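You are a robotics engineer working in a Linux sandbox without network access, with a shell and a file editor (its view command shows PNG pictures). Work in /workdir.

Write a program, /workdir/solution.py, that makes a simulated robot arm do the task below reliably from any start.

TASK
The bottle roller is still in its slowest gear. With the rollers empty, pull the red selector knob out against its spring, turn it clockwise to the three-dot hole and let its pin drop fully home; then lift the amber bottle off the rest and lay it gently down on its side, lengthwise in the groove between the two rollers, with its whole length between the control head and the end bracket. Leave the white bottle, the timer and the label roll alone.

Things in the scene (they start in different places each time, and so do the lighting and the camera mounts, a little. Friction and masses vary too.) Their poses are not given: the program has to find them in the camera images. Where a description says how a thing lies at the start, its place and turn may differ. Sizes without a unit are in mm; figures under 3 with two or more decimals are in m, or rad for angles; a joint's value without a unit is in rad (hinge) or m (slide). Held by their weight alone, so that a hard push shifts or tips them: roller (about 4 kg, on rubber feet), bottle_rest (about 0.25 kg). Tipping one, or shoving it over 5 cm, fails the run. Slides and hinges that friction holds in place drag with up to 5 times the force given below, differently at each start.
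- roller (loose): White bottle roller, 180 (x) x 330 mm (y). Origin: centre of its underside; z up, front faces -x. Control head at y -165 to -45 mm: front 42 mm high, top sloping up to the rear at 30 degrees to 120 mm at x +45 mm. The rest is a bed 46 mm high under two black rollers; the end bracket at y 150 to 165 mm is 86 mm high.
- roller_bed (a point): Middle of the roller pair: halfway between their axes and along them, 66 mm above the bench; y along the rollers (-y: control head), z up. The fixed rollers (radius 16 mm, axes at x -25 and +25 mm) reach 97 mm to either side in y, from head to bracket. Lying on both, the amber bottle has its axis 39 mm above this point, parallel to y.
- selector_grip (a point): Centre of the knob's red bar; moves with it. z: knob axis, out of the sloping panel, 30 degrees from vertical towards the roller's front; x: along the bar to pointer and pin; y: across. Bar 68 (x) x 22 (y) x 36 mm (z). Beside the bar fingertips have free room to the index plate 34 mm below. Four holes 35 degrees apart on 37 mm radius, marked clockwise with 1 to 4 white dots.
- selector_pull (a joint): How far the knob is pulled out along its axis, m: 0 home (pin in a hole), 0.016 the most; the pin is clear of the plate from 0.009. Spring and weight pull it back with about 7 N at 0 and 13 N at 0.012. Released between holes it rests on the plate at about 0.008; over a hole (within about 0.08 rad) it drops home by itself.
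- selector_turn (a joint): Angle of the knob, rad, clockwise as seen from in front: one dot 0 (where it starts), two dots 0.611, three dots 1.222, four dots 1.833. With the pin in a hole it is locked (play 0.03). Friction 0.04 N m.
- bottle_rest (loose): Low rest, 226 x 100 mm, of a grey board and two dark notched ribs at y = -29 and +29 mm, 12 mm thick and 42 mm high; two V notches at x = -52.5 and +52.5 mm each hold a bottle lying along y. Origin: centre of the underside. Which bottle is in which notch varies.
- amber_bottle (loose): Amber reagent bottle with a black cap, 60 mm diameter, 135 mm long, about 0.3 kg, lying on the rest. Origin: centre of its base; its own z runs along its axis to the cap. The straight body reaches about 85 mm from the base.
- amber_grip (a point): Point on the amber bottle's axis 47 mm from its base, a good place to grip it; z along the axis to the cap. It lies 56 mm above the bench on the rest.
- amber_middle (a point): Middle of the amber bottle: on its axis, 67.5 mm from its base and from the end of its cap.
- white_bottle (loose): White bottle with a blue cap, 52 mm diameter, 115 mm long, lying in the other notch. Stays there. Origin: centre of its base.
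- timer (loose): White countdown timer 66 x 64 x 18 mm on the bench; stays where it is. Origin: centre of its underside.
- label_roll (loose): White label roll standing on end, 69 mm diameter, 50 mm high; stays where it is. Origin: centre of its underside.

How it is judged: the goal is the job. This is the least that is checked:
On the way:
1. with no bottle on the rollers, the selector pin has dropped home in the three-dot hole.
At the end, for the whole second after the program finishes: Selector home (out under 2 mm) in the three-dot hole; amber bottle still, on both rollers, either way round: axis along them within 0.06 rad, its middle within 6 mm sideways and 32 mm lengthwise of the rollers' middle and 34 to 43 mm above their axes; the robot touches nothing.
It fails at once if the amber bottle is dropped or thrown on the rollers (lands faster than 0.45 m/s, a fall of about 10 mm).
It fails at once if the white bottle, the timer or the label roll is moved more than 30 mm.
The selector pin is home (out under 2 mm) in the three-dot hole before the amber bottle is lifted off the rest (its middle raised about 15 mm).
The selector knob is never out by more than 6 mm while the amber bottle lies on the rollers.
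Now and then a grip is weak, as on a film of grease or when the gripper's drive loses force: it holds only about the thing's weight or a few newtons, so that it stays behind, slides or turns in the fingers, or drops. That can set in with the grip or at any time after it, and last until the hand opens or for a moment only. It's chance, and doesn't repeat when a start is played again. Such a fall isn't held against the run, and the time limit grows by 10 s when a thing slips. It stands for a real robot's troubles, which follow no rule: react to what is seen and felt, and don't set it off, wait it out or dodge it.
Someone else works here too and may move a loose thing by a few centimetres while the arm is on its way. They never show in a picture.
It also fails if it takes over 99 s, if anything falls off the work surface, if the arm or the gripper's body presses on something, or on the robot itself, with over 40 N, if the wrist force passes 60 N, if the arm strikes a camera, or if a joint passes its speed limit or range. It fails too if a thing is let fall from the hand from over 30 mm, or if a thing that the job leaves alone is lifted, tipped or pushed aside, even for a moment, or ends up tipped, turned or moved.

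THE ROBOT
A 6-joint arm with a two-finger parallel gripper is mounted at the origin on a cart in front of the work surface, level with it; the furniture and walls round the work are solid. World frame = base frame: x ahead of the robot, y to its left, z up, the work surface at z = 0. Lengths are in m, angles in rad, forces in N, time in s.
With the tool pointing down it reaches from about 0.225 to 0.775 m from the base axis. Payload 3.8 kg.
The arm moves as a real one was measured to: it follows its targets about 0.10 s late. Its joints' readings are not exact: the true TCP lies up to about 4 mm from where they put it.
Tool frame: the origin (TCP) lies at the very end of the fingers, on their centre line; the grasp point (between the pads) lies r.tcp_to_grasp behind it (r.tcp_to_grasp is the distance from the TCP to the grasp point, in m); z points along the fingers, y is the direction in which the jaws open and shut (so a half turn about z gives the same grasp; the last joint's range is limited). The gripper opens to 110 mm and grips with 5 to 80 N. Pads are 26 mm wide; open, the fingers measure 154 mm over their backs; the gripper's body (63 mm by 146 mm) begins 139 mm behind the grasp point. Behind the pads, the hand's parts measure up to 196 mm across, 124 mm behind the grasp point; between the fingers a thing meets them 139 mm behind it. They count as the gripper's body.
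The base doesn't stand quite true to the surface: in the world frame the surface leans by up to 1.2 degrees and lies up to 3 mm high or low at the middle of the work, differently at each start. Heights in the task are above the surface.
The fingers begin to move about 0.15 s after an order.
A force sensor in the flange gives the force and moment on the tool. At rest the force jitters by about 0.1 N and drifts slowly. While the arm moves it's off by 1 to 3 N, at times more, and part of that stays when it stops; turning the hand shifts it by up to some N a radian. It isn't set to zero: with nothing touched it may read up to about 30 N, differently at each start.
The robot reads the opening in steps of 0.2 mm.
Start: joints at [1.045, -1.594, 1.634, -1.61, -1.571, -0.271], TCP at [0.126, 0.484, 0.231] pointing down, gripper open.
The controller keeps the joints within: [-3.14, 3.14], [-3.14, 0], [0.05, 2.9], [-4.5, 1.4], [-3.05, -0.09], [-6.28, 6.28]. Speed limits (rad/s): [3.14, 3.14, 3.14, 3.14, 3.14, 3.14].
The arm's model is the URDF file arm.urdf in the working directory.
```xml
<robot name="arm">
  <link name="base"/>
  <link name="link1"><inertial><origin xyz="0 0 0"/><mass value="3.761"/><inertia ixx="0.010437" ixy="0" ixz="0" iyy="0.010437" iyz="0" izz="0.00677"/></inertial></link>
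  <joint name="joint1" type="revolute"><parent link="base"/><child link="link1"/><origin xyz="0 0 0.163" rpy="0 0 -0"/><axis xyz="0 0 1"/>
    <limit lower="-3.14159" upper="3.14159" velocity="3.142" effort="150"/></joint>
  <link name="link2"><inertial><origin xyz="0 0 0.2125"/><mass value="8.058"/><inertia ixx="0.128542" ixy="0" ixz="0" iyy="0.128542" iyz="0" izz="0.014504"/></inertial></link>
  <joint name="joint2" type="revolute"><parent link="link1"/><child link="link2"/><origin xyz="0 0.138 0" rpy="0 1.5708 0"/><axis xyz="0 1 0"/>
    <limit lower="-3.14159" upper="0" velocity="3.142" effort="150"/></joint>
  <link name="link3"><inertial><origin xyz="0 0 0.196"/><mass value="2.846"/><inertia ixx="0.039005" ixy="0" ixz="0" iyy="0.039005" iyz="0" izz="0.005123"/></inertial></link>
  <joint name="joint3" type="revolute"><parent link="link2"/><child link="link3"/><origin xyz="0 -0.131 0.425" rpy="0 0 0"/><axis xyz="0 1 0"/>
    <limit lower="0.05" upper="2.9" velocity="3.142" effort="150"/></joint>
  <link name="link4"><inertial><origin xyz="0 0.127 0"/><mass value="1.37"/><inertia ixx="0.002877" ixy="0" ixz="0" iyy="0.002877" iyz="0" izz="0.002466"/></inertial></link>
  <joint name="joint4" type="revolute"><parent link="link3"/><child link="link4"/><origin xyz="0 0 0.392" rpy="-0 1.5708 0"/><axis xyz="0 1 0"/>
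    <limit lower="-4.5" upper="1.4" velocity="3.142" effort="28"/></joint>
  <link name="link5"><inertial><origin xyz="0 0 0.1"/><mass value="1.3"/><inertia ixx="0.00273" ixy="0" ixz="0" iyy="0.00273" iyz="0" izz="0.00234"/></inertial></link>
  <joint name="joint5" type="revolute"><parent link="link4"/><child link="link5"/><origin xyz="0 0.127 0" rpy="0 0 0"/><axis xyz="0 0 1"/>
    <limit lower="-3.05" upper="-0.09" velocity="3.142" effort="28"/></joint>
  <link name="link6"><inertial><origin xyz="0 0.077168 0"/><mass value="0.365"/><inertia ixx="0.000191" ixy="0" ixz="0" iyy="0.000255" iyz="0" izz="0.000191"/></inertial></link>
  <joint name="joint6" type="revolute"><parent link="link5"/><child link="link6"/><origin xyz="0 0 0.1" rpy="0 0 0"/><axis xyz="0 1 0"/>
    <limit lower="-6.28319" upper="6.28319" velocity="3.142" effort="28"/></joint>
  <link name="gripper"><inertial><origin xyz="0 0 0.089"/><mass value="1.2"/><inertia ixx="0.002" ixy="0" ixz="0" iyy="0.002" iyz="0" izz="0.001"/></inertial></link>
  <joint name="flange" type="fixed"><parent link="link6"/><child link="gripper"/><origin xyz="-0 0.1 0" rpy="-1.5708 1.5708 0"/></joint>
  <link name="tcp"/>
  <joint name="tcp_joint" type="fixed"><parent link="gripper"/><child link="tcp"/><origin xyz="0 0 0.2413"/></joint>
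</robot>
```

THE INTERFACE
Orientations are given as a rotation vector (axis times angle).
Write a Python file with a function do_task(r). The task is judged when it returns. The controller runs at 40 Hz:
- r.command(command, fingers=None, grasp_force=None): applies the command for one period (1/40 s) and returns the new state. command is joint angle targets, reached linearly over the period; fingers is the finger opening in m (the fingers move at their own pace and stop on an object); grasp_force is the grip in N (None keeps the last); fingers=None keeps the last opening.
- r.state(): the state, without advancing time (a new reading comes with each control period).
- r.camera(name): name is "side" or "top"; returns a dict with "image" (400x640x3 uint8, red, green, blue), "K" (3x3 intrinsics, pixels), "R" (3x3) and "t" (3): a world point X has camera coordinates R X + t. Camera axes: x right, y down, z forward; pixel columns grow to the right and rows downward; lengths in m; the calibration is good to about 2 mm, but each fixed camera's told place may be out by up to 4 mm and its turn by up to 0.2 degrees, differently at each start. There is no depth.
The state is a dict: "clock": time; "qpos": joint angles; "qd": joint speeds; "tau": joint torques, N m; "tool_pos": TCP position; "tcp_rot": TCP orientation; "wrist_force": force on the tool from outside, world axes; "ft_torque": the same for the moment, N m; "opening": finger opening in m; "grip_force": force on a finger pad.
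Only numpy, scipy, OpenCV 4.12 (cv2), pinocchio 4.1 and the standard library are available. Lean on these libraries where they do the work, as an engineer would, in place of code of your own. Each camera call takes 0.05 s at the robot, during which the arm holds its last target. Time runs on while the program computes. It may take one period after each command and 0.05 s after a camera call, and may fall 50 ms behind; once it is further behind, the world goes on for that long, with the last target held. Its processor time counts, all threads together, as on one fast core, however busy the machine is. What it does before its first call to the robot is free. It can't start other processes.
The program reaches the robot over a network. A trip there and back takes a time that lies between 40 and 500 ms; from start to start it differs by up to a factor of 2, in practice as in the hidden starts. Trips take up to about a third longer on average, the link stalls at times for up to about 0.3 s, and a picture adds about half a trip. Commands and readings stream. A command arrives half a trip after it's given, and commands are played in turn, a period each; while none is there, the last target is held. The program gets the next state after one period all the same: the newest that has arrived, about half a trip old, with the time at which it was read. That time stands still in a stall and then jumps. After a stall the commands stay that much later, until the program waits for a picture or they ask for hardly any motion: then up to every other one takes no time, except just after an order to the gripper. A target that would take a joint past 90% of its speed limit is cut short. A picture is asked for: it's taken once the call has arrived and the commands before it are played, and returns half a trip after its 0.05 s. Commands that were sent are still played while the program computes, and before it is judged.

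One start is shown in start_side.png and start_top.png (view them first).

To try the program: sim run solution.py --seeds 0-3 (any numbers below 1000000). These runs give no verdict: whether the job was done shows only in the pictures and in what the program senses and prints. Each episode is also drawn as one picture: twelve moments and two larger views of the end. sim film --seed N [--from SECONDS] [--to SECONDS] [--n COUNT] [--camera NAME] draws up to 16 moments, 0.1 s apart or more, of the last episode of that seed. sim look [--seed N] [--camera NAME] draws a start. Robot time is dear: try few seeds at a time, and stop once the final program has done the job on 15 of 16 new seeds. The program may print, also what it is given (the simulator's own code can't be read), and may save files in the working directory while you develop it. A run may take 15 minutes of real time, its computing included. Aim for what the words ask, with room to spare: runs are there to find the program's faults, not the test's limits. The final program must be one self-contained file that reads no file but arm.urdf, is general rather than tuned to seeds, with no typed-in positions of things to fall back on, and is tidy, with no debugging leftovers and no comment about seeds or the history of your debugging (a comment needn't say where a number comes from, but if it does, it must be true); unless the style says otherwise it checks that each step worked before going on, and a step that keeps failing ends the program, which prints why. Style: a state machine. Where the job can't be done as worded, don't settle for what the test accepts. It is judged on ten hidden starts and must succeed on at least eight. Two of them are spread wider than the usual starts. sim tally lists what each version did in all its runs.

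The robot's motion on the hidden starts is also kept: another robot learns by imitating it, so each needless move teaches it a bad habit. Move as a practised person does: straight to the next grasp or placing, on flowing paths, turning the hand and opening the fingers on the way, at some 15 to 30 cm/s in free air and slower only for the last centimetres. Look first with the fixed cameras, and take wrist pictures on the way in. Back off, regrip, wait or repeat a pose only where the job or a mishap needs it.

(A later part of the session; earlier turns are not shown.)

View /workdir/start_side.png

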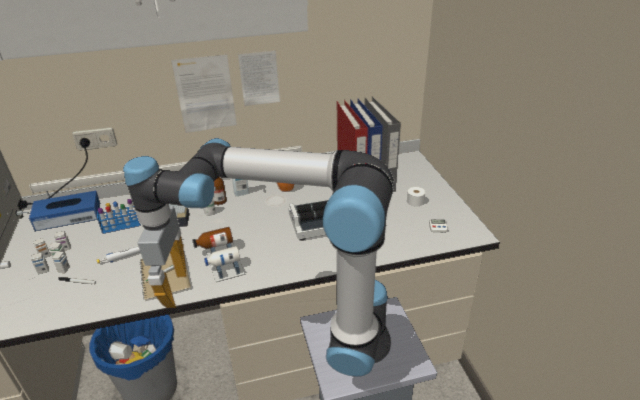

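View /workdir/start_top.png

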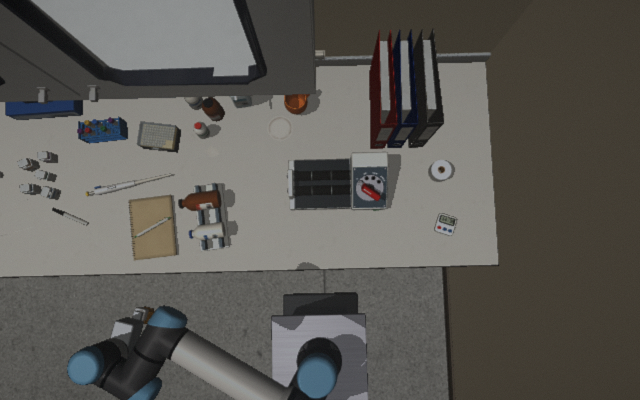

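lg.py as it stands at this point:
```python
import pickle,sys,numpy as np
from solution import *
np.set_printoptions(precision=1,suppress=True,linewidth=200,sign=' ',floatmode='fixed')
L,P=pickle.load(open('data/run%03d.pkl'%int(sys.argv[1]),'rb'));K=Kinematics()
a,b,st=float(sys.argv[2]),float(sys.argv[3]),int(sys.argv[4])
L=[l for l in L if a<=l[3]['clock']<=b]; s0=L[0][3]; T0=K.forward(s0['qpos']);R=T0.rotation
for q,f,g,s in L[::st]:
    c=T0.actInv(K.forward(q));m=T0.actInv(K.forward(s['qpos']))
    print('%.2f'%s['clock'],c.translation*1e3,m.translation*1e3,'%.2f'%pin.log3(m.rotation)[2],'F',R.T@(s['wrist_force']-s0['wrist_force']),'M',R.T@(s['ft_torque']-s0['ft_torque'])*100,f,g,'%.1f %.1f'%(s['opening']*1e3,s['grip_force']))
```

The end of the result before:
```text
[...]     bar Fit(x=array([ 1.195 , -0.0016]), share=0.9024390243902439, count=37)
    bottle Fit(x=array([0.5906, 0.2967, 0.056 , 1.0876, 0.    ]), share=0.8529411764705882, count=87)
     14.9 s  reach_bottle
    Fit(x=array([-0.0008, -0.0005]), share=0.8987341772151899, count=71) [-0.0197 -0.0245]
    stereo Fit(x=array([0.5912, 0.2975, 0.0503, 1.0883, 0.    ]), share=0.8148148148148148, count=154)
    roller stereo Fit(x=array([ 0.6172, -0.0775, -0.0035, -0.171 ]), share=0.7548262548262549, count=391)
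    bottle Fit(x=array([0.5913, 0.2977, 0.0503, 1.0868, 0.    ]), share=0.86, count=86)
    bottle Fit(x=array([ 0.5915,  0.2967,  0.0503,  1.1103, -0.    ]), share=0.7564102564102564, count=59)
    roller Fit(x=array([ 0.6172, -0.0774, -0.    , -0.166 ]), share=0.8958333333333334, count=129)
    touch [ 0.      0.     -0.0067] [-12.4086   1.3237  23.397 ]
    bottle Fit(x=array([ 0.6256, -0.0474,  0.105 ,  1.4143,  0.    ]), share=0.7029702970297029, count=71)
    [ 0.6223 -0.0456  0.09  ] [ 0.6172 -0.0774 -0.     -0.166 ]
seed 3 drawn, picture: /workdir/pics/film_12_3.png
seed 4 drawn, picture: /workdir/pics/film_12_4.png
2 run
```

```bash
cd /workdir; ls data; python3 lg.py 0 5.0 14.2 4; python3 lg.py 0 18 27 4
```

View /workdir/pics/film_12_3.png

```text
cap00.pkl
cap01.pkl
cap02.pkl
cap03.pkl
cap04.pkl
cap05.pkl
cap06.pkl
cap07.pkl
poses4.pkl
run000.pkl
5.00 [-0.3 -0.3 19.5] [-0.0  0.0  0.0] 0.00 F [ 0.0  0.0  0.0] M [ 0.0  0.0  0.0] 0.052 None 52.0 0.0
5.10 [-0.3 -0.3 23.7] [-0.1 -0.0  9.7] -0.00 F [ 0.0  0.3  0.3] M [-1.4  0.9  0.9] 0.052 None 52.0 0.0
5.20 [-0.3 -0.3 24.6] [-0.2 -0.1 16.1] -0.00 F [ 0.7 -0.9 -0.4] M [ 3.4  0.8  1.0] 0.0 15.0 52.0 0.0
5.30 [-0.3 -0.3 24.6] [-0.3 -0.2 21.1] -0.00 F [ 0.3 -0.5 -0.6] M [-0.3  0.4  2.0] 0.0 15.0 52.0 0.0
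5.39 [-0.3 -0.3 24.6] [-0.3 -0.2 23.8] -0.00 F [ 0.9  0.2 -0.8] M [-0.1  2.0  1.5] 0.0 15.0 52.0 0.0
5.49 [-0.3 -0.3 24.6] [-0.3 -0.2 24.5] -0.00 F [ 0.0 -0.4 -0.8] M [-1.9 -0.5  0.1] 0.0 15.0 52.0 0.0
5.60 [-0.3 -0.3 24.6] [-0.3 -0.2 24.6] -0.00 F [ 0.0 -0.1 -0.9] M [-1.1 -0.5  0.9] 0.0 15.0 26.0 0.0
5.70 [-0.3 -0.2 24.6] [-0.3  0.1 24.6] -0.00 F [ 0.6  2.6 -3.8] M [-103.0    6.6    7.3] 0.0 15.0 21.3 15.0
5.80 [-0.3 -0.2 24.6] [-0.3  0.1 24.6] -0.00 F [ 0.8  2.6 -3.5] M [-101.1    8.8    7.7] 0.0 15.0 21.3 15.0
5.90 [-0.3 -0.2 24.6] [-0.3  0.1 24.6] -0.00 F [ 0.6  2.4 -3.7] M [-100.5    6.4    6.4] 0.0 15.0 21.3 15.0
6.00 [-0.3 -0.2 24.6] [-0.3  0.1 24.6] -0.00 F [ 0.5  2.5 -3.3] M [-93.9   7.1   6.0] 0.0 15.0 21.3 15.0
6.09 [-0.3 -0.1 24.6] [-0.3  0.1 24.6] -0.00 F [ 0.5  2.3 -3.1] M [-88.8   6.2   7.3] 0.0 15.0 21.3 15.0
6.19 [-0.3 -0.1 24.6] [-0.3  0.1 24.6] -0.00 F [ 0.8  2.3 -3.1] M [-85.1   5.5   7.6] 0.0 15.0 21.3 15.0
6.30 [-0.3 -0.1 24.6] [-0.3  0.1 24.6] -0.00 F [ 0.6  2.0 -3.0] M [-81.0   6.7   7.8] 0.0 15.0 21.3 15.0
6.40 [-0.3 -0.1 24.6] [-0.3  0.1 24.6] -0.00 F [ 0.7  1.6 -3.1] M [-75.4   5.5   6.8] 0.0 15.0 21.3 15.0
6.50 [-0.3 -0.1 24.6] [-0.3  0.1 24.6] -0.00 F [ 0.6  1.9 -2.7] M [-71.9   6.2   6.9] 0.0 15.0 21.3 15.0
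6.60 [-0.3 -0.1 24.6] [-0.3  0.1 24.6] -0.00 F [ 0.4  1.6 -2.9] M [-71.7   6.8   7.6] 0.0 15.0 21.3 15.0
6.70 [-0.3 -0.1 24.6] [-0.3  0.2 24.6] -0.00 F [ 0.8  1.5 -2.7] M [-68.1   5.2   7.5] 0.0 40.0 21.3 15.0
6.80 [-0.3 -0.1 24.6] [-0.3  0.2 24.6] -0.00 F [ 0.5  2.6 -3.5] M [-111.3    5.0    9.5] 0.0 40.0 20.1 41.2
6.90 [-0.3 -0.1 24.6] [-0.3  0.2 24.6] -0.00 F [ 0.3  2.0 -3.2] M [-89.0   6.3  13.3] 0.0 40.0 20.1 40.0
7.00 [-0.3 -0.1 24.6] [-0.3  0.2 24.6] -0.00 F [ 0.7  2.0 -3.2] M [-90.0   4.5  13.0] 0.0 40.0 20.1 40.0
7.10 [-0.3 -0.1 24.6] [-0.3  0.2 24.6] -0.00 F [ 0.6  1.7 -3.6] M [-89.0   5.5  12.5] 0.0 40.0 20.1 40.0
7.18 [-0.3 -0.1 24.4] [-0.3  0.2 24.6] -0.00 F [ 0.4  1.8 -3.3] M [-89.1   4.6  12.9] 0.0 40.0 20.1 40.0
7.28 [-0.3 -0.1 23.4] [-0.3  0.2 24.6] -0.00 F [ 0.6  1.9 -3.1] M [-88.6   5.7  13.9] 0.0 40.0 20.1 40.0
7.40 [-0.3 -0.1 21.7] [-0.3  0.2 24.6] -0.00 F [ 0.3  1.5 -2.5] M [-80.0   2.3  13.5] 0.0 40.0 20.1 40.0
7.50 [-0.3 -0.0 19.5] [-0.2  0.4 24.3] -0.00 F [ 0.2 -0.8  6.7] M [ 14.0 -17.8  13.7] 0.0 40.0 20.1 40.0
7.60 [-0.3 -0.0 17.1] [-0.2  0.4 23.1] -0.00 F [-0.2 -1.3  7.5] M [ 26.1 -21.6  13.5] 0.0 40.0 20.1 40.0
7.70 [-0.3 -0.0 15.0] [-0.2  0.4 21.3] -0.00 F [-0.2 -1.7  8.9] M [ 38.5 -24.3  14.8] 0.0 40.0 20.1 40.0
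7.80 [-0.3 -0.0 13.2] [-0.2  0.4 19.0] -0.00 F [-0.8 -2.3 10.5] M [ 51.3 -31.7  15.4] 0.0 40.0 20.1 40.0
7.88 [-0.3 -0.1 12.2] [-0.2  0.4 17.2] -0.00 F [-1.6 -3.3 11.4] M [ 61.5 -34.8  14.3] 0.0 40.0 20.1 40.0
8.01 [-0.3 -0.1 12.1] [-0.3  0.4 14.6] -0.00 F [-1.3 -2.5 11.8] M [ 73.3 -42.5  16.0] 0.0 40.0 20.1 40.0
8.10 [-0.3 -0.1 12.1] [-0.3  0.4 13.3] -0.00 F [-0.6 -2.8 12.7] M [ 78.5 -45.6  15.1] 0.0 40.0 20.1 40.0
8.20 [-0.3 -0.1 12.1] [-0.3  0.4 12.6] -0.00 F [-1.2 -2.9 13.3] M [ 82.8 -44.1  14.9] 0.0 40.0 20.1 40.0
8.29 [-0.3 -0.1 12.1] [-0.3  0.4 12.5] -0.00 F [-1.2 -3.1 13.1] M [ 94.1 -48.3  15.7] 0.0 40.0 20.1 40.0
8.40 [-0.4 -0.1 12.1] [-0.3  0.4 12.5] -0.00 F [-1.5 -3.0 13.2] M [ 93.2 -48.6  16.2] 0.0 40.0 20.1 40.0
8.50 [-0.4 -0.1 12.1] [-0.3  0.4 12.5] -0.00 F [-1.3 -3.0 13.1] M [ 91.2 -48.6  14.8] 0.0 40.0 20.1 40.0
8.60 [-0.4 -0.1 12.1] [-0.3  0.4 12.5] -0.00 F [-1.2 -3.0 13.3] M [ 88.2 -48.8  15.2] 0.0 40.0 20.1 40.0
8.69 [-0.4 -0.2 12.1] [-0.3  0.4 12.5] -0.00 F [-1.6 -3.1 13.3] M [ 85.3 -49.5  15.4] 0.0 40.0 20.1 40.0
8.80 [-0.4 -0.2 12.1] [-0.3  0.4 12.5] 0.01 F [-1.2 -3.1 13.0] M [ 79.3 -41.7   2.4] 0.0 40.0 20.1 40.0
8.89 [-0.4 -0.2 12.1] [-0.3  0.4 12.5] 0.02 F [-0.9 -2.9 12.4] M [ 71.9 -37.9 -16.4] 0.0 40.0 19.9 40.0
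9.01 [-0.4 -0.2 12.1] [-0.3  0.5 12.6] 0.05 F [-0.3 -2.2 12.8] M [ 63.7 -35.8 -18.1] 0.0 40.0 19.9 40.0
9.10 [-0.4 -0.2 12.1] [-0.3  0.5 12.6] 0.09 F [-1.1 -2.9 12.1] M [ 59.0 -34.7 -17.1] 0.0 40.0 19.9 40.0
9.20 [-0.4 -0.2 12.1] [-0.3  0.5 12.6] 0.13 F [-1.1 -1.6 11.8] M [ 48.9 -37.4 -19.8] 0.0 40.0 19.9 40.0
9.30 [-0.4 -0.2 12.1] [-0.3  0.5 12.6] 0.19 F [-0.8 -1.7 12.7] M [ 42.8 -36.8 -18.7] 0.0 40.0 19.9 40.0
9.39 [-0.4 -0.2 12.1] [-0.3  0.6 12.6] 0.24 F [-1.6 -1.3 12.4] M [ 35.3 -40.9 -18.5] 0.0 40.0 19.9 40.0
9.50 [-0.4 -0.2 12.1] [-0.3  0.6 12.6] 0.31 F [-1.0 -0.8 12.8] M [ 27.3 -39.4 -21.7] 0.0 40.0 19.9 40.0
9.60 [-0.4 -0.2 12.1] [-0.4  0.6 12.7] 0.39 F [-1.7 -0.7 12.4] M [ 19.5 -45.6 -19.2] 0.0 40.0 19.9 40.0
9.70 [-0.4 -0.2 12.1] [-0.4  0.7 12.7] 0.46 F [-1.4 -0.3 12.3] M [ 10.4 -45.7 -20.5] 0.0 40.0 19.9 40.0
9.80 [-0.4 -0.2 12.1] [-0.4  0.7 12.7] 0.54 F [-2.1 -1.4 12.4] M [  6.3 -53.3 -19.3] 0.0 40.0 19.9 40.0
9.90 [-0.4 -0.2 12.1] [-0.4  0.8 12.7] 0.62 F [-1.7  1.1 11.6] M [ -6.2 -58.8 -20.2] 0.0 40.0 19.9 40.0
10.00 [-0.5 -0.2 12.1] [-0.5  0.8 12.7] 0.69 F [-2.3  0.8 12.3] M [-15.2 -65.0 -19.0] 0.0 40.0 19.9 40.0
10.10 [-0.5 -0.2 12.1] [-0.5  0.8 12.7] 0.77 F [-3.6  1.7 12.8] M [-21.8 -71.8 -18.2] 0.0 40.0 19.9 40.0
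10.21 [-0.5 -0.2 12.1] [-0.5  0.9 12.7] 0.85 F [-5.1  1.3 12.5] M [-25.8 -79.4 -17.4] 0.0 40.0 19.9 40.0
10.31 [-0.6 -0.2 12.1] [-0.6  0.9 12.7] 0.92 F [-4.1  1.1 12.7] M [-30.5 -81.4 -15.4] 0.0 40.0 19.9 40.0
10.40 [-0.6 -0.1 12.1] [-0.6  0.9 12.7] 0.99 F [-4.5  2.0 12.0] M [-34.2 -84.2 -17.3] 0.0 40.0 19.9 40.0
10.50 [-0.7 -0.1 12.1] [-0.6  1.0 12.8] 1.05 F [-4.2  1.6 12.3] M [-35.4 -86.9 -16.3] 0.0 40.0 19.9 40.0
10.58 [-0.7 -0.1 12.1] [-0.7  1.0 12.8] 1.10 F [-4.7  1.5 13.1] M [-35.8 -85.5 -17.5] 0.0 40.0 19.9 40.0
10.70 [-0.8 -0.1 12.1] [-0.7  1.0 12.8] 1.16 F [-4.8  1.3 12.9] M [-35.7 -80.2 -15.5] 0.0 40.0 19.9 40.0
10.80 [-0.9 -0.0 12.1] [-0.8  1.0 12.8] 1.20 F [-4.7  0.7 12.7] M [-33.2 -79.3 -14.8] 0.0 40.0 19.9 40.0
10.90 [-0.9 -0.0 12.1] [-0.8  1.1 12.8] 1.23 F [-5.1  2.1 11.8] M [-32.0 -76.0 -15.3] 0.0 40.0 19.9 40.0
11.00 [-1.0 -0.0 12.1] [-0.8  1.1 12.8] 1.25 F [-5.2  1.2 12.7] M [-31.3 -67.0 -12.7] 0.0 40.0 19.9 40.0
11.10 [-1.1  0.0 12.1] [-0.9  1.1 12.8] 1.25 F [-4.7  1.2 12.4] M [-25.1 -58.6 -12.1] 0.0 40.0 19.9 40.0
11.19 [-1.1  0.0 12.1] [-0.9  1.1 12.8] 1.26 F [-4.4  1.0 12.4] M [-23.5 -49.4 -14.2] 0.0 40.0 19.9 40.0
11.31 [-1.2  0.0 12.1] [-0.9  1.1 12.8] 1.26 F [-4.0  0.9 12.5] M [-20.1 -38.2 -12.1] 0.0 40.0 19.9 40.0
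11.40 [-1.2  0.0 12.1] [-0.9  1.1 12.8] 1.26 F [-3.8  1.0 12.2] M [-17.7 -28.3 -11.9] 0.0 40.0 19.9 40.0
11.49 [-1.3  0.1 12.8] [-1.0  1.1 12.8] 1.26 F [-3.6  0.8 12.1] M [-16.4 -21.3 -10.2] 0.0 40.0 19.9 40.0
11.60 [-1.3  0.1 14.0] [-1.0  1.1 12.8] 1.26 F [-3.3  0.9 12.1] M [-16.8 -12.8 -13.0] 0.0 40.0 19.9 40.0
11.69 [-1.3  0.1 15.6] [-1.0  1.1 13.1] 1.26 F [-3.2  1.0 12.0] M [-18.8  -7.1 -13.6] 0.0 40.0 19.9 40.0
11.79 [-1.4  0.1 17.4] [-1.0  1.1 13.9] 1.26 F [-2.9  0.8 11.5] M [-21.5   8.2 -12.1] 0.0 40.0 19.9 40.0
11.90 [-1.4  0.1 19.2] [-1.0  1.1 15.4] 1.26 F [-2.1  0.7 10.4] M [-26.2  20.4 -11.6] 0.0 40.0 19.9 40.0
12.01 [-1.4  0.1 21.0] [-1.0  1.1 17.1] 1.26 F [-2.0  1.0  9.7] M [-34.7  29.7 -12.6] 0.0 40.0 19.9 40.0
12.08 [-1.4  0.1 22.6] [-1.0  1.1 18.5] 1.26 F [-1.9  1.2  9.5] M [-39.8  37.3 -10.7] 0.0 40.0 19.9 40.0
12.18 [-1.4  0.1 23.8] [-1.0  1.1 20.3] 1.26 F [-2.2  1.9  8.2] M [-48.6  41.5 -12.5] 0.0 40.0 19.9 40.0
12.29 [-1.5  0.1 24.5] [-1.0  1.0 22.2] 1.26 F [-1.5  2.1  7.7] M [-54.5  48.3 -11.7] 0.0 40.0 19.9 40.0
12.39 [-1.5  0.1 24.6] [-1.0  1.0 23.6] 1.26 F [-1.7  2.2  5.7] M [-61.9  53.9 -11.1] 0.0 40.0 19.9 40.0
12.51 [-1.5  0.2 24.6] [-1.0  0.9 24.5] 1.26 F [-0.9  4.3 -3.0] M [-139.1   78.9  -10.8] 0.0 40.0 19.9 40.0
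12.60 [-1.5  0.2 24.6] [-1.1  0.7 24.7] 1.26 F [-0.2  6.5 -7.5] M [-197.7   98.2  -11.0] 0.0 40.0 19.9 40.0
12.70 [-1.5  0.3 24.6] [-1.1  0.7 24.7] 1.26 F [-0.2  6.7 -8.3] M [-204.0   96.7  -11.2] 0.0 40.0 19.9 40.0
12.80 [-1.5  0.4 24.6] [-1.1  0.8 24.7] 1.26 F [-0.0  6.3 -7.5] M [-192.8   98.0  -10.1] 0.0 40.0 19.9 40.0
12.90 [-1.5  0.5 24.6] [-1.1  0.8 24.7] 1.26 F [-0.1  6.0 -7.1] M [-178.5  101.6  -10.4] 0.0 40.0 19.9 40.0
13.00 [-1.5  0.5 24.6] [-1.2  0.8 24.7] 1.26 F [-0.1  5.4 -6.6] M [-158.5  100.7  -10.6] 0.0 40.0 19.9 40.0
13.10 [-1.5  0.6 24.6] [-1.2  0.9 24.7] 1.26 F [ 0.0  5.1 -5.8] M [-142.6  100.4  -10.6] 0.0 40.0 19.9 40.0
13.19 [-1.6  0.6 24.6] [-1.2  0.9 24.7] 1.26 F [ 0.1  4.7 -5.6] M [-128.2  100.3  -11.1] 0.052 None 19.9 40.0
13.29 [-1.6  0.6 24.6] [-1.2  0.9 24.7] 1.26 F [-0.2  4.4 -4.9] M [-115.7  100.2  -11.3] 0.052 None 19.9 40.0
13.40 [-1.6  0.6 24.6] [-1.2  0.9 24.7] 1.26 F [-0.1  3.8 -4.9] M [-108.3   99.9  -11.3] 0.052 None 19.9 40.0
13.49 [-1.6  0.6 24.6] [-1.4  0.7 24.6] 1.26 F [-3.1  0.1 -0.9] M [  3.0 -12.9   6.8] 0.052 None 31.5 0.0
13.89 [-1.6  0.6 23.6] [-1.6  0.6 24.6] 1.26 F [-2.9  0.3 -0.8] M [-1.8 -9.2  6.7] 0.052 None 52.0 0.0
13.99 [-1.6  0.6 16.9] [-1.6  0.6 24.6] 1.26 F [-2.9  0.5 -0.7] M [-1.9 -9.1  6.5] 0.052 None 52.0 0.0
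14.08 [-1.6  0.6  2.1] [-1.5  0.7 24.4] 1.26 F [-3.0  0.3 -0.3] M [-0.7 -7.8  7.1] 0.052 None 52.0 0.0
14.19 [ -1.6   0.6 -18.7] [-1.4  0.9 20.9] 1.26 F [-3.0  0.3  1.1] M [-1.2 -7.9  5.3] 0.052 None 52.0 0.0
18.00 [-0.0 -0.2 37.1] [-0.0  0.0  0.0] -0.00 F [ 0.0  0.0  0.0] M [ 0.0  0.0  0.0] 0.084 None 83.9 0.0
18.10 [-0.1 -0.2 51.4] [-0.0 -0.1 13.4] -0.01 F [ 0.6 -0.5 -0.3] M [-1.3 -0.7  1.6] 0.084 None 83.9 0.0
18.20 [-0.1 -0.3 62.7] [-0.1 -0.2 28.4] -0.02 F [ 0.9 -0.5  0.3] M [ 0.4  0.1  0.4] 0.084 None 83.9 0.0
18.28 [-0.1 -0.3 70.0] [-0.1 -0.2 40.8] -0.02 F [ 0.3  0.1  2.0] M [-0.1 -0.6  2.0] 0.084 None 83.9 0.0
18.40 [-0.1 -0.3 75.2] [-0.0 -0.2 56.3] -0.02 F [ 1.1  0.7  0.3] M [-2.1 -0.1  1.4] 0.084 None 83.9 0.0
18.50 [-0.1 -0.3 79.5] [ 0.0 -0.2 65.9] -0.02 F [ 0.8  0.3  0.9] M [-0.2 -0.3  1.4] 0.084 None 83.9 0.0
18.58 [-0.1 -0.3 80.5] [ 0.0 -0.2 71.3] -0.02 F [ 0.7  0.2  0.7] M [ 0.7  0.0  0.4] 0.084 None 83.9 0.0
18.70 [-0.1 -0.3 80.5] [-0.1 -0.3 77.1] -0.02 F [ 0.6  0.7  0.5] M [ 0.3 -0.9  2.0] 0.0 30.0 83.9 0.0
18.80 [-0.1 -0.3 80.5] [ 0.0 -0.2 80.0] -0.02 F [ 0.2  0.0  0.5] M [-0.0 -2.3  1.9] 0.0 30.0 83.9 0.0
18.90 [-0.1 -0.3 80.5] [-0.0 -0.2 80.5] -0.02 F [ 0.6  0.2 -0.1] M [-0.6 -1.5  1.1] 0.0 30.0 83.9 0.0
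19.00 [-0.1 -0.3 80.5] [-0.1 -0.3 80.5] -0.02 F [ 0.7 -0.1 -1.1] M [-32.6   8.5   1.1] 0.0 30.0 67.0 1.5
19.09 [-0.1 -0.3 80.5] [-0.0 -0.3 80.6] -0.02 F [ 0.5 -1.2  2.7] M [37.9 -1.2  4.5] 0.0 30.0 56.9 30.0
19.20 [-0.1 -0.3 80.5] [ 0.0 -0.3 80.7] -0.02 F [ 0.6 -1.2  2.0] M [ 30.7   0.1   2.3] 0.0 30.0 56.9 30.0
19.31 [-0.1 -0.3 80.5] [ 0.0 -0.3 80.7] -0.02 F [ 0.5 -0.8  2.3] M [29.8 -0.5  4.1] 0.0 30.0 56.9 30.0
19.40 [-0.1 -0.3 80.5] [ 0.0 -0.3 80.7] -0.02 F [ 0.5 -1.0  1.9] M [ 29.9   0.4   3.7] 0.0 30.0 56.9 30.0
19.50 [-0.1 -0.3 80.5] [ 0.0 -0.3 80.7] -0.02 F [ 0.4 -1.0  2.0] M [28.8 -0.7  5.6] 0.0 30.0 56.9 30.0
19.61 [-0.1 -0.3 80.5] [ 0.0 -0.3 80.7] -0.02 F [ 0.4 -1.1  2.1] M [ 27.9   0.4   3.6] 0.0 30.0 56.9 30.0
19.70 [-0.1 -0.3 77.7] [ 0.0 -0.3 80.7] -0.02 F [ 0.8 -1.1  2.3] M [29.5 -1.5  3.3] 0.0 30.0 56.9 30.0
19.80 [ 0.2 -0.5 67.6] [ 0.0 -0.3 80.6] -0.02 F [ 0.2 -0.9  2.3] M [34.1 -3.7  4.5] 0.0 30.0 56.9 30.0
19.90 [ 1.8 -1.5 49.5] [ 0.2 -0.1 79.8] -0.02 F [-0.2  0.3  4.0] M [-3.4  0.4  2.0] 0.0 30.0 56.9 30.0
20.00 [ 7.1 -4.9 25.0] [  0.4   0.1  74.8] -0.02 F [ 0.7 -0.7  5.5] M [ 0.9  5.0  2.3] 0.0 30.0 56.9 30.0
20.10 [ 18.8 -12.4   0.9] [ 1.1 -0.4 62.0] -0.02 F [-0.3  0.1  5.8] M [-5.5 -5.1  1.2] 0.0 30.0 56.9 30.0
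20.20 [ 37.4 -24.4 -15.9] [ 3.8 -2.3 41.6] -0.02 F [-0.5 -0.1  4.0] M [-12.2 -12.8   0.1] 0.0 30.0 56.9 30.0
20.30 [ 60.0 -38.9 -23.3] [11.0 -7.3 17.0] -0.02 F [-0.1  0.4  2.8] M [-14.8 -21.5   2.2] 0.0 30.0 56.9 30.0
20.38 [ 83.6 -53.9 -24.2] [ 22.2 -14.8  -1.6] -0.02 F [-1.9  0.5  2.4] M [-17.1 -25.2   0.7] 0.0 30.0 56.9 30.0
20.49 [107.2 -69.0 -24.2] [ 43.2 -28.4 -17.5] -0.03 F [ 0.8  1.1  1.5] M [-10.3  -9.9   1.6] 0.0 30.0 56.9 30.0
20.60 [130.8 -84.1 -24.2] [ 67.9 -44.2 -23.3] -0.06 F [ 0.5 -0.8  2.5] M [ 0.4 -0.9  1.9] 0.0 30.0 56.9 30.0
20.69 [154.4 -99.2 -24.2] [ 89.6 -57.9 -23.9] -0.09 F [ 0.2 -0.3  3.0] M [-1.1 -0.5  1.9] 0.0 30.0 56.9 30.0
20.80 [ 178.0 -114.3  -24.2] [115.2 -74.1 -23.9] -0.14 F [ 1.2 -0.4  2.9] M [ 2.7  2.3  1.9] 0.0 30.0 56.9 30.0
20.88 [ 201.5 -129.4  -24.2] [134.9 -86.7 -23.9] -0.17 F [ 0.3  0.3  3.5] M [ 0.5  3.2  1.9] 0.0 30.0 56.9 30.0
21.00 [ 225.1 -144.5  -24.1] [ 162.4 -104.3  -23.9] -0.22 F [ 0.9  0.7  3.8] M [-2.7  2.5  2.3] 0.0 30.0 56.9 30.0
21.10 [ 248.6 -159.5  -22.0] [ 185.9 -119.4  -23.9] -0.26 F [ 0.4  0.7  3.5] M [-0.3  1.8  1.8] 0.0 30.0 56.9 30.0
21.19 [ 270.4 -173.4  -15.8] [ 207.5 -133.2  -23.9] -0.29 F [-0.5 -0.3  4.2] M [ 4.9  2.4  2.1] 0.0 30.0 56.9 30.0
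21.30 [ 284.6 -182.5   -4.9] [ 233.0 -149.6  -23.1] -0.31 F [ 0.1 -0.8  2.5] M [ 1.7  1.2  1.9] 0.0 30.0 56.9 30.0
21.40 [ 289.0 -185.3    6.1] [ 256.1 -164.4  -19.7] -0.31 F [ 1.2 -1.1  2.9] M [  8.4  13.4   1.4] 0.0 30.0 56.9 30.0
21.49 [ 289.4 -185.6   10.5] [ 274.0 -175.8  -12.6] -0.31 F [ 1.4  0.2  2.5] M [ 22.4  34.1   3.0] 0.0 30.0 56.9 30.0
21.60 [ 289.4 -185.6   10.8] [ 286.1 -183.3   -0.6] -0.31 F [ 2.8 -1.7  3.8] M [ 21.9  31.7   3.2] 0.0 30.0 56.9 30.0
21.98 [ 289.4 -185.6   11.0] [ 289.5 -185.3   11.2] -0.31 F [ 0.9 -0.4  2.7] M [ 2.0  2.9  1.2] 0.0 30.0 56.9 30.0
22.07 [ 289.4 -185.6   11.8] [ 289.5 -185.3   11.2] -0.31 F [ 0.8 -0.8  2.8] M [ 0.3  1.8  2.4] 0.0 30.0 56.9 30.0
22.18 [ 289.4 -185.6   12.8] [ 289.4 -185.3   11.2] -0.31 F [ 0.3 -0.5  2.9] M [ 1.0  2.9  2.6] 0.0 30.0 56.9 30.0
22.29 [ 289.4 -185.6   13.8] [ 289.4 -185.4   11.7] -0.31 F [ 0.4 -0.9  3.0] M [ 1.7  2.9  2.8] 0.0 30.0 56.9 30.0
22.39 [ 289.4 -185.5   14.8] [ 289.5 -185.3   12.7] -0.31 F [ 0.2 -0.9  2.8] M [ 0.5  1.2  2.3] 0.0 30.0 56.9 30.0
22.48 [ 289.4 -185.5   15.8] [ 289.4 -185.3   13.6] -0.31 F [ 0.3 -0.4  3.0] M [ 2.6  1.6  2.1] 0.0 30.0 56.9 30.0
22.58 [ 289.4 -185.5   16.8] [ 289.5 -185.3   14.6] -0.31 F [ 1.0 -1.0  3.2] M [ 2.8  3.6  2.7] 0.0 30.0 56.9 30.0
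22.68 [ 289.4 -185.5   17.8] [ 289.5 -185.3   15.6] -0.31 F [ 0.8 -1.0  3.5] M [ 0.4  1.7  2.6] 0.0 30.0 56.9 30.0
22.77 [ 289.4 -185.5   18.8] [ 289.5 -185.3   16.5] -0.31 F [ 0.4 -0.4  3.0] M [ 0.5  3.4  3.0] 0.0 30.0 56.9 30.0
22.89 [ 289.4 -185.5   19.8] [ 289.5 -185.3   17.7] -0.31 F [ 1.1 -1.5  3.1] M [ 3.3  2.4  2.4] 0.0 30.0 56.9 30.0
22.98 [ 289.4 -185.5   20.8] [ 289.5 -185.3   18.6] -0.31 F [ 1.1 -1.2  3.6] M [ 2.8  2.4  2.2] 0.0 30.0 56.9 30.0
23.08 [ 289.4 -185.5   21.8] [ 289.5 -185.3   19.6] -0.31 F [ 1.0 -0.6  2.7] M [ 2.6  3.7  1.0] 0.0 30.0 56.9 30.0
23.18 [ 289.4 -185.5   22.8] [ 289.5 -185.3   20.6] -0.31 F [ 0.8 -0.4  3.0] M [ 0.1  3.0  2.1] 0.0 30.0 56.9 30.0
23.27 [ 289.4 -185.5   23.8] [ 289.5 -185.3   21.5] -0.31 F [ 0.9 -0.7  2.6] M [ 0.3  1.8  1.5] 0.0 30.0 56.9 30.0
23.39 [ 289.4 -185.5   24.8] [ 289.5 -185.3   22.7] -0.31 F [ 1.4 -0.9  3.1] M [ 2.3  4.0  1.4] 0.0 30.0 56.9 30.0
23.48 [ 289.4 -185.5   25.8] [ 289.5 -185.3   23.5] -0.31 F [ 1.2 -0.7  2.8] M [ 1.4  3.0  2.5] 0.0 30.0 56.9 30.0
23.57 [ 289.4 -185.5   26.8] [ 289.5 -185.3   24.5] -0.31 F [ 1.1 -1.3  3.5] M [ 3.2  2.3  3.1] 0.0 30.0 56.9 30.0
23.68 [ 289.4 -185.5   27.8] [ 289.5 -185.3   25.5] -0.31 F [ 1.5 -0.3  3.5] M [ 1.3  5.5  1.6] 0.0 30.0 56.9 30.0
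23.79 [ 289.4 -185.5   28.8] [ 289.5 -185.3   26.6] -0.31 F [ 1.5 -0.8  3.2] M [ 1.9  5.5  1.3] 0.0 30.0 56.9 30.0
23.88 [ 289.4 -185.5   29.8] [ 289.5 -185.3   27.6] -0.31 F [ 0.7 -0.5  2.7] M [ 0.4  2.5  2.3] 0.0 30.0 56.9 30.0
23.98 [ 289.4 -185.5   30.8] [ 289.5 -185.3   28.6] -0.31 F [ 1.0 -0.0  3.3] M [-0.5  2.8  2.2] 0.0 30.0 56.9 30.0
24.08 [ 289.4 -185.5   31.8] [ 289.5 -185.3   29.6] -0.31 F [ 1.1 -0.4  2.4] M [-3.2  5.2  1.8] 0.0 30.0 56.9 30.0
24.18 [ 289.4 -185.5   32.6] [ 289.5 -185.4   30.3] -0.31 F [ 2.9  2.2 -4.4] M [-88.9  55.5  -4.0] 0.0 30.0 56.9 29.9
24.28 [ 289.4 -185.5   32.6] [ 289.6 -185.5   30.7] -0.31 F [  4.6   6.9 -13.7] M [-235.5  106.7   -9.3] 0.0 30.0 56.9 29.8
24.38 [ 289.4 -185.5   32.6] [ 289.6 -185.6   31.1] -0.31 F [  5.2  10.8 -19.9] M [-340.4  140.3   -2.8] 0.0 30.0 56.9 29.8
24.48 [ 289.4 -185.5   32.6] [ 289.6 -185.6   31.2] -0.31 F [  5.4  10.7 -20.6] M [-354.7  143.6   -2.1] 0.0 30.0 57.1 29.8
24.58 [ 289.4 -185.5   32.6] [ 289.6 -185.6   31.2] -0.31 F [  5.6  11.2 -20.5] M [-353.7  144.5   -2.7] 0.0 30.0 57.1 29.8
24.68 [ 289.4 -185.5   32.6] [ 289.6 -185.6   31.2] -0.31 F [  5.3  10.8 -20.4] M [-354.0  143.7   -3.2] 0.0 30.0 57.1 29.8
24.78 [ 289.4 -185.5   32.6] [ 289.6 -185.6   31.2] -0.31 F [  5.7  10.8 -20.2] M [-353.4  144.9    0.4] 0.0 30.0 57.1 29.8
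24.89 [ 289.4 -185.5   32.6] [ 289.6 -185.6   31.2] -0.31 F [  5.3  11.1 -20.3] M [-354.0  144.8   -2.3] 0.0 30.0 57.1 29.8
24.98 [ 289.4 -185.5   32.6] [ 289.6 -185.6   31.2] -0.31 F [  5.4  10.7 -20.3] M [-353.4  145.8   -2.8] 0.0 30.0 57.1 29.8
25.08 [ 289.4 -185.5   32.6] [ 289.6 -185.6   31.2] -0.31 F [  5.4  11.1 -20.2] M [-353.9  145.4   -2.9] 0.0 30.0 57.1 29.8
25.18 [ 289.4 -185.5   32.6] [ 289.6 -185.6   31.2] -0.31 F [  5.5  10.8 -20.4] M [-352.6  145.1   -1.8] 0.084 None 57.1 29.8
25.28 [ 289.4 -185.5   32.6] [ 289.6 -185.6   31.2] -0.31 F [  5.2  10.9 -20.4] M [-353.9  143.9   -2.1] 0.084 None 57.1 29.8
25.38 [ 289.4 -185.5   32.6] [ 289.6 -185.6   31.2] -0.31 F [  5.5  10.8 -20.5] M [-353.7  144.6   -2.5] 0.084 None 57.1 29.8
25.48 [ 289.4 -185.5   32.6] [ 289.6 -185.6   31.2] -0.31 F [  4.8   8.4 -14.1] M [-288.0  126.7   -3.7] 0.084 None 57.7 12.4
25.58 [ 289.4 -185.5   32.6] [ 289.4 -185.5   32.3] -0.31 F [ 0.3 -0.5  0.2] M [ 1.4 -1.2  2.3] 0.084 None 78.6 0.0
25.68 [ 289.4 -185.5   32.6] [ 289.4 -185.5   32.5] -0.31 F [ 0.4 -0.8  0.1] M [ 3.8 -2.9  2.2] 0.084 None 83.3 0.0
25.78 [ 289.4 -185.5   32.4] [ 289.4 -185.5   32.6] -0.31 F [ 0.2 -0.7  0.1] M [ 2.7 -2.5  3.2] 0.084 None 83.9 0.0
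25.88 [ 289.5 -185.5   28.9] [ 289.4 -185.5   32.6] -0.31 F [ 0.4 -0.9  0.2] M [ 1.9 -0.9  3.5] 0.084 None 83.9 0.0
25.98 [ 290.1 -184.2   17.8] [ 289.4 -185.5   32.6] -0.31 F [ 0.4 -0.7  0.1] M [ 1.9 -2.9  2.6] 0.084 None 83.9 0.0
26.07 [ 293.2 -178.2    0.0] [ 289.5 -185.4   31.7] -0.31 F [ 0.2 -0.6  1.2] M [ 2.2 -2.6  2.6] 0.084 None 83.9 0.0
26.19 [ 301.2 -162.8  -19.1] [ 289.8 -184.7   24.4] -0.31 F [ 0.5 -1.6  2.9] M [11.4 -3.5  2.7] 0.084 None 83.9 0.0
26.27 [ 312.5 -141.1  -32.6] [ 291.0 -182.5   13.3] -0.31 F [-0.2 -1.5  2.8] M [19.7 -9.8  3.1] 0.084 None 83.9 0.0
26.38 [ 324.9 -117.3  -40.7] [ 296.1 -172.8   -6.5] -0.31 F [ 0.7 -0.7  1.4] M [ 24.4 -11.8   0.9] 0.084 None 83.9 0.0
26.47 [337.6 -92.8 -45.4] [ 303.5 -158.7  -21.3] -0.31 F [ 1.1 -0.8  0.0] M [15.8 -4.1 -0.3] 0.084 None 83.9 0.0
26.58 [350.5 -68.1 -47.8] [ 316.8 -133.1  -35.5] -0.31 F [ 0.3 -2.0  0.0] M [ 8.9 -4.2  3.3] 0.084 None 83.9 0.0
26.68 [362.9 -44.1 -48.6] [ 329.3 -109.2  -42.5] -0.31 F [-0.3 -2.1 -0.5] M [ 3.4 -3.0  1.9] 0.084 None 83.9 0.0
26.78 [372.8 -25.2 -48.4] [342.1 -84.6 -46.5] -0.31 F [ 1.0 -2.6  1.2] M [ 5.2 -1.6  2.1] 0.084 None 83.9 0.0
26.88 [378.9 -13.4 -47.9] [354.9 -59.9 -48.4] -0.31 F [ 0.5 -0.1 -0.7] M [-1.7  2.4  2.8] 0.084 None 83.9 0.0
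26.98 [381.4  -8.6 -47.7] [365.5 -39.4 -48.8] -0.31 F [ 0.5  0.1 -0.4] M [-14.8   7.1   2.0] 0.084 None 83.9 0.0
```

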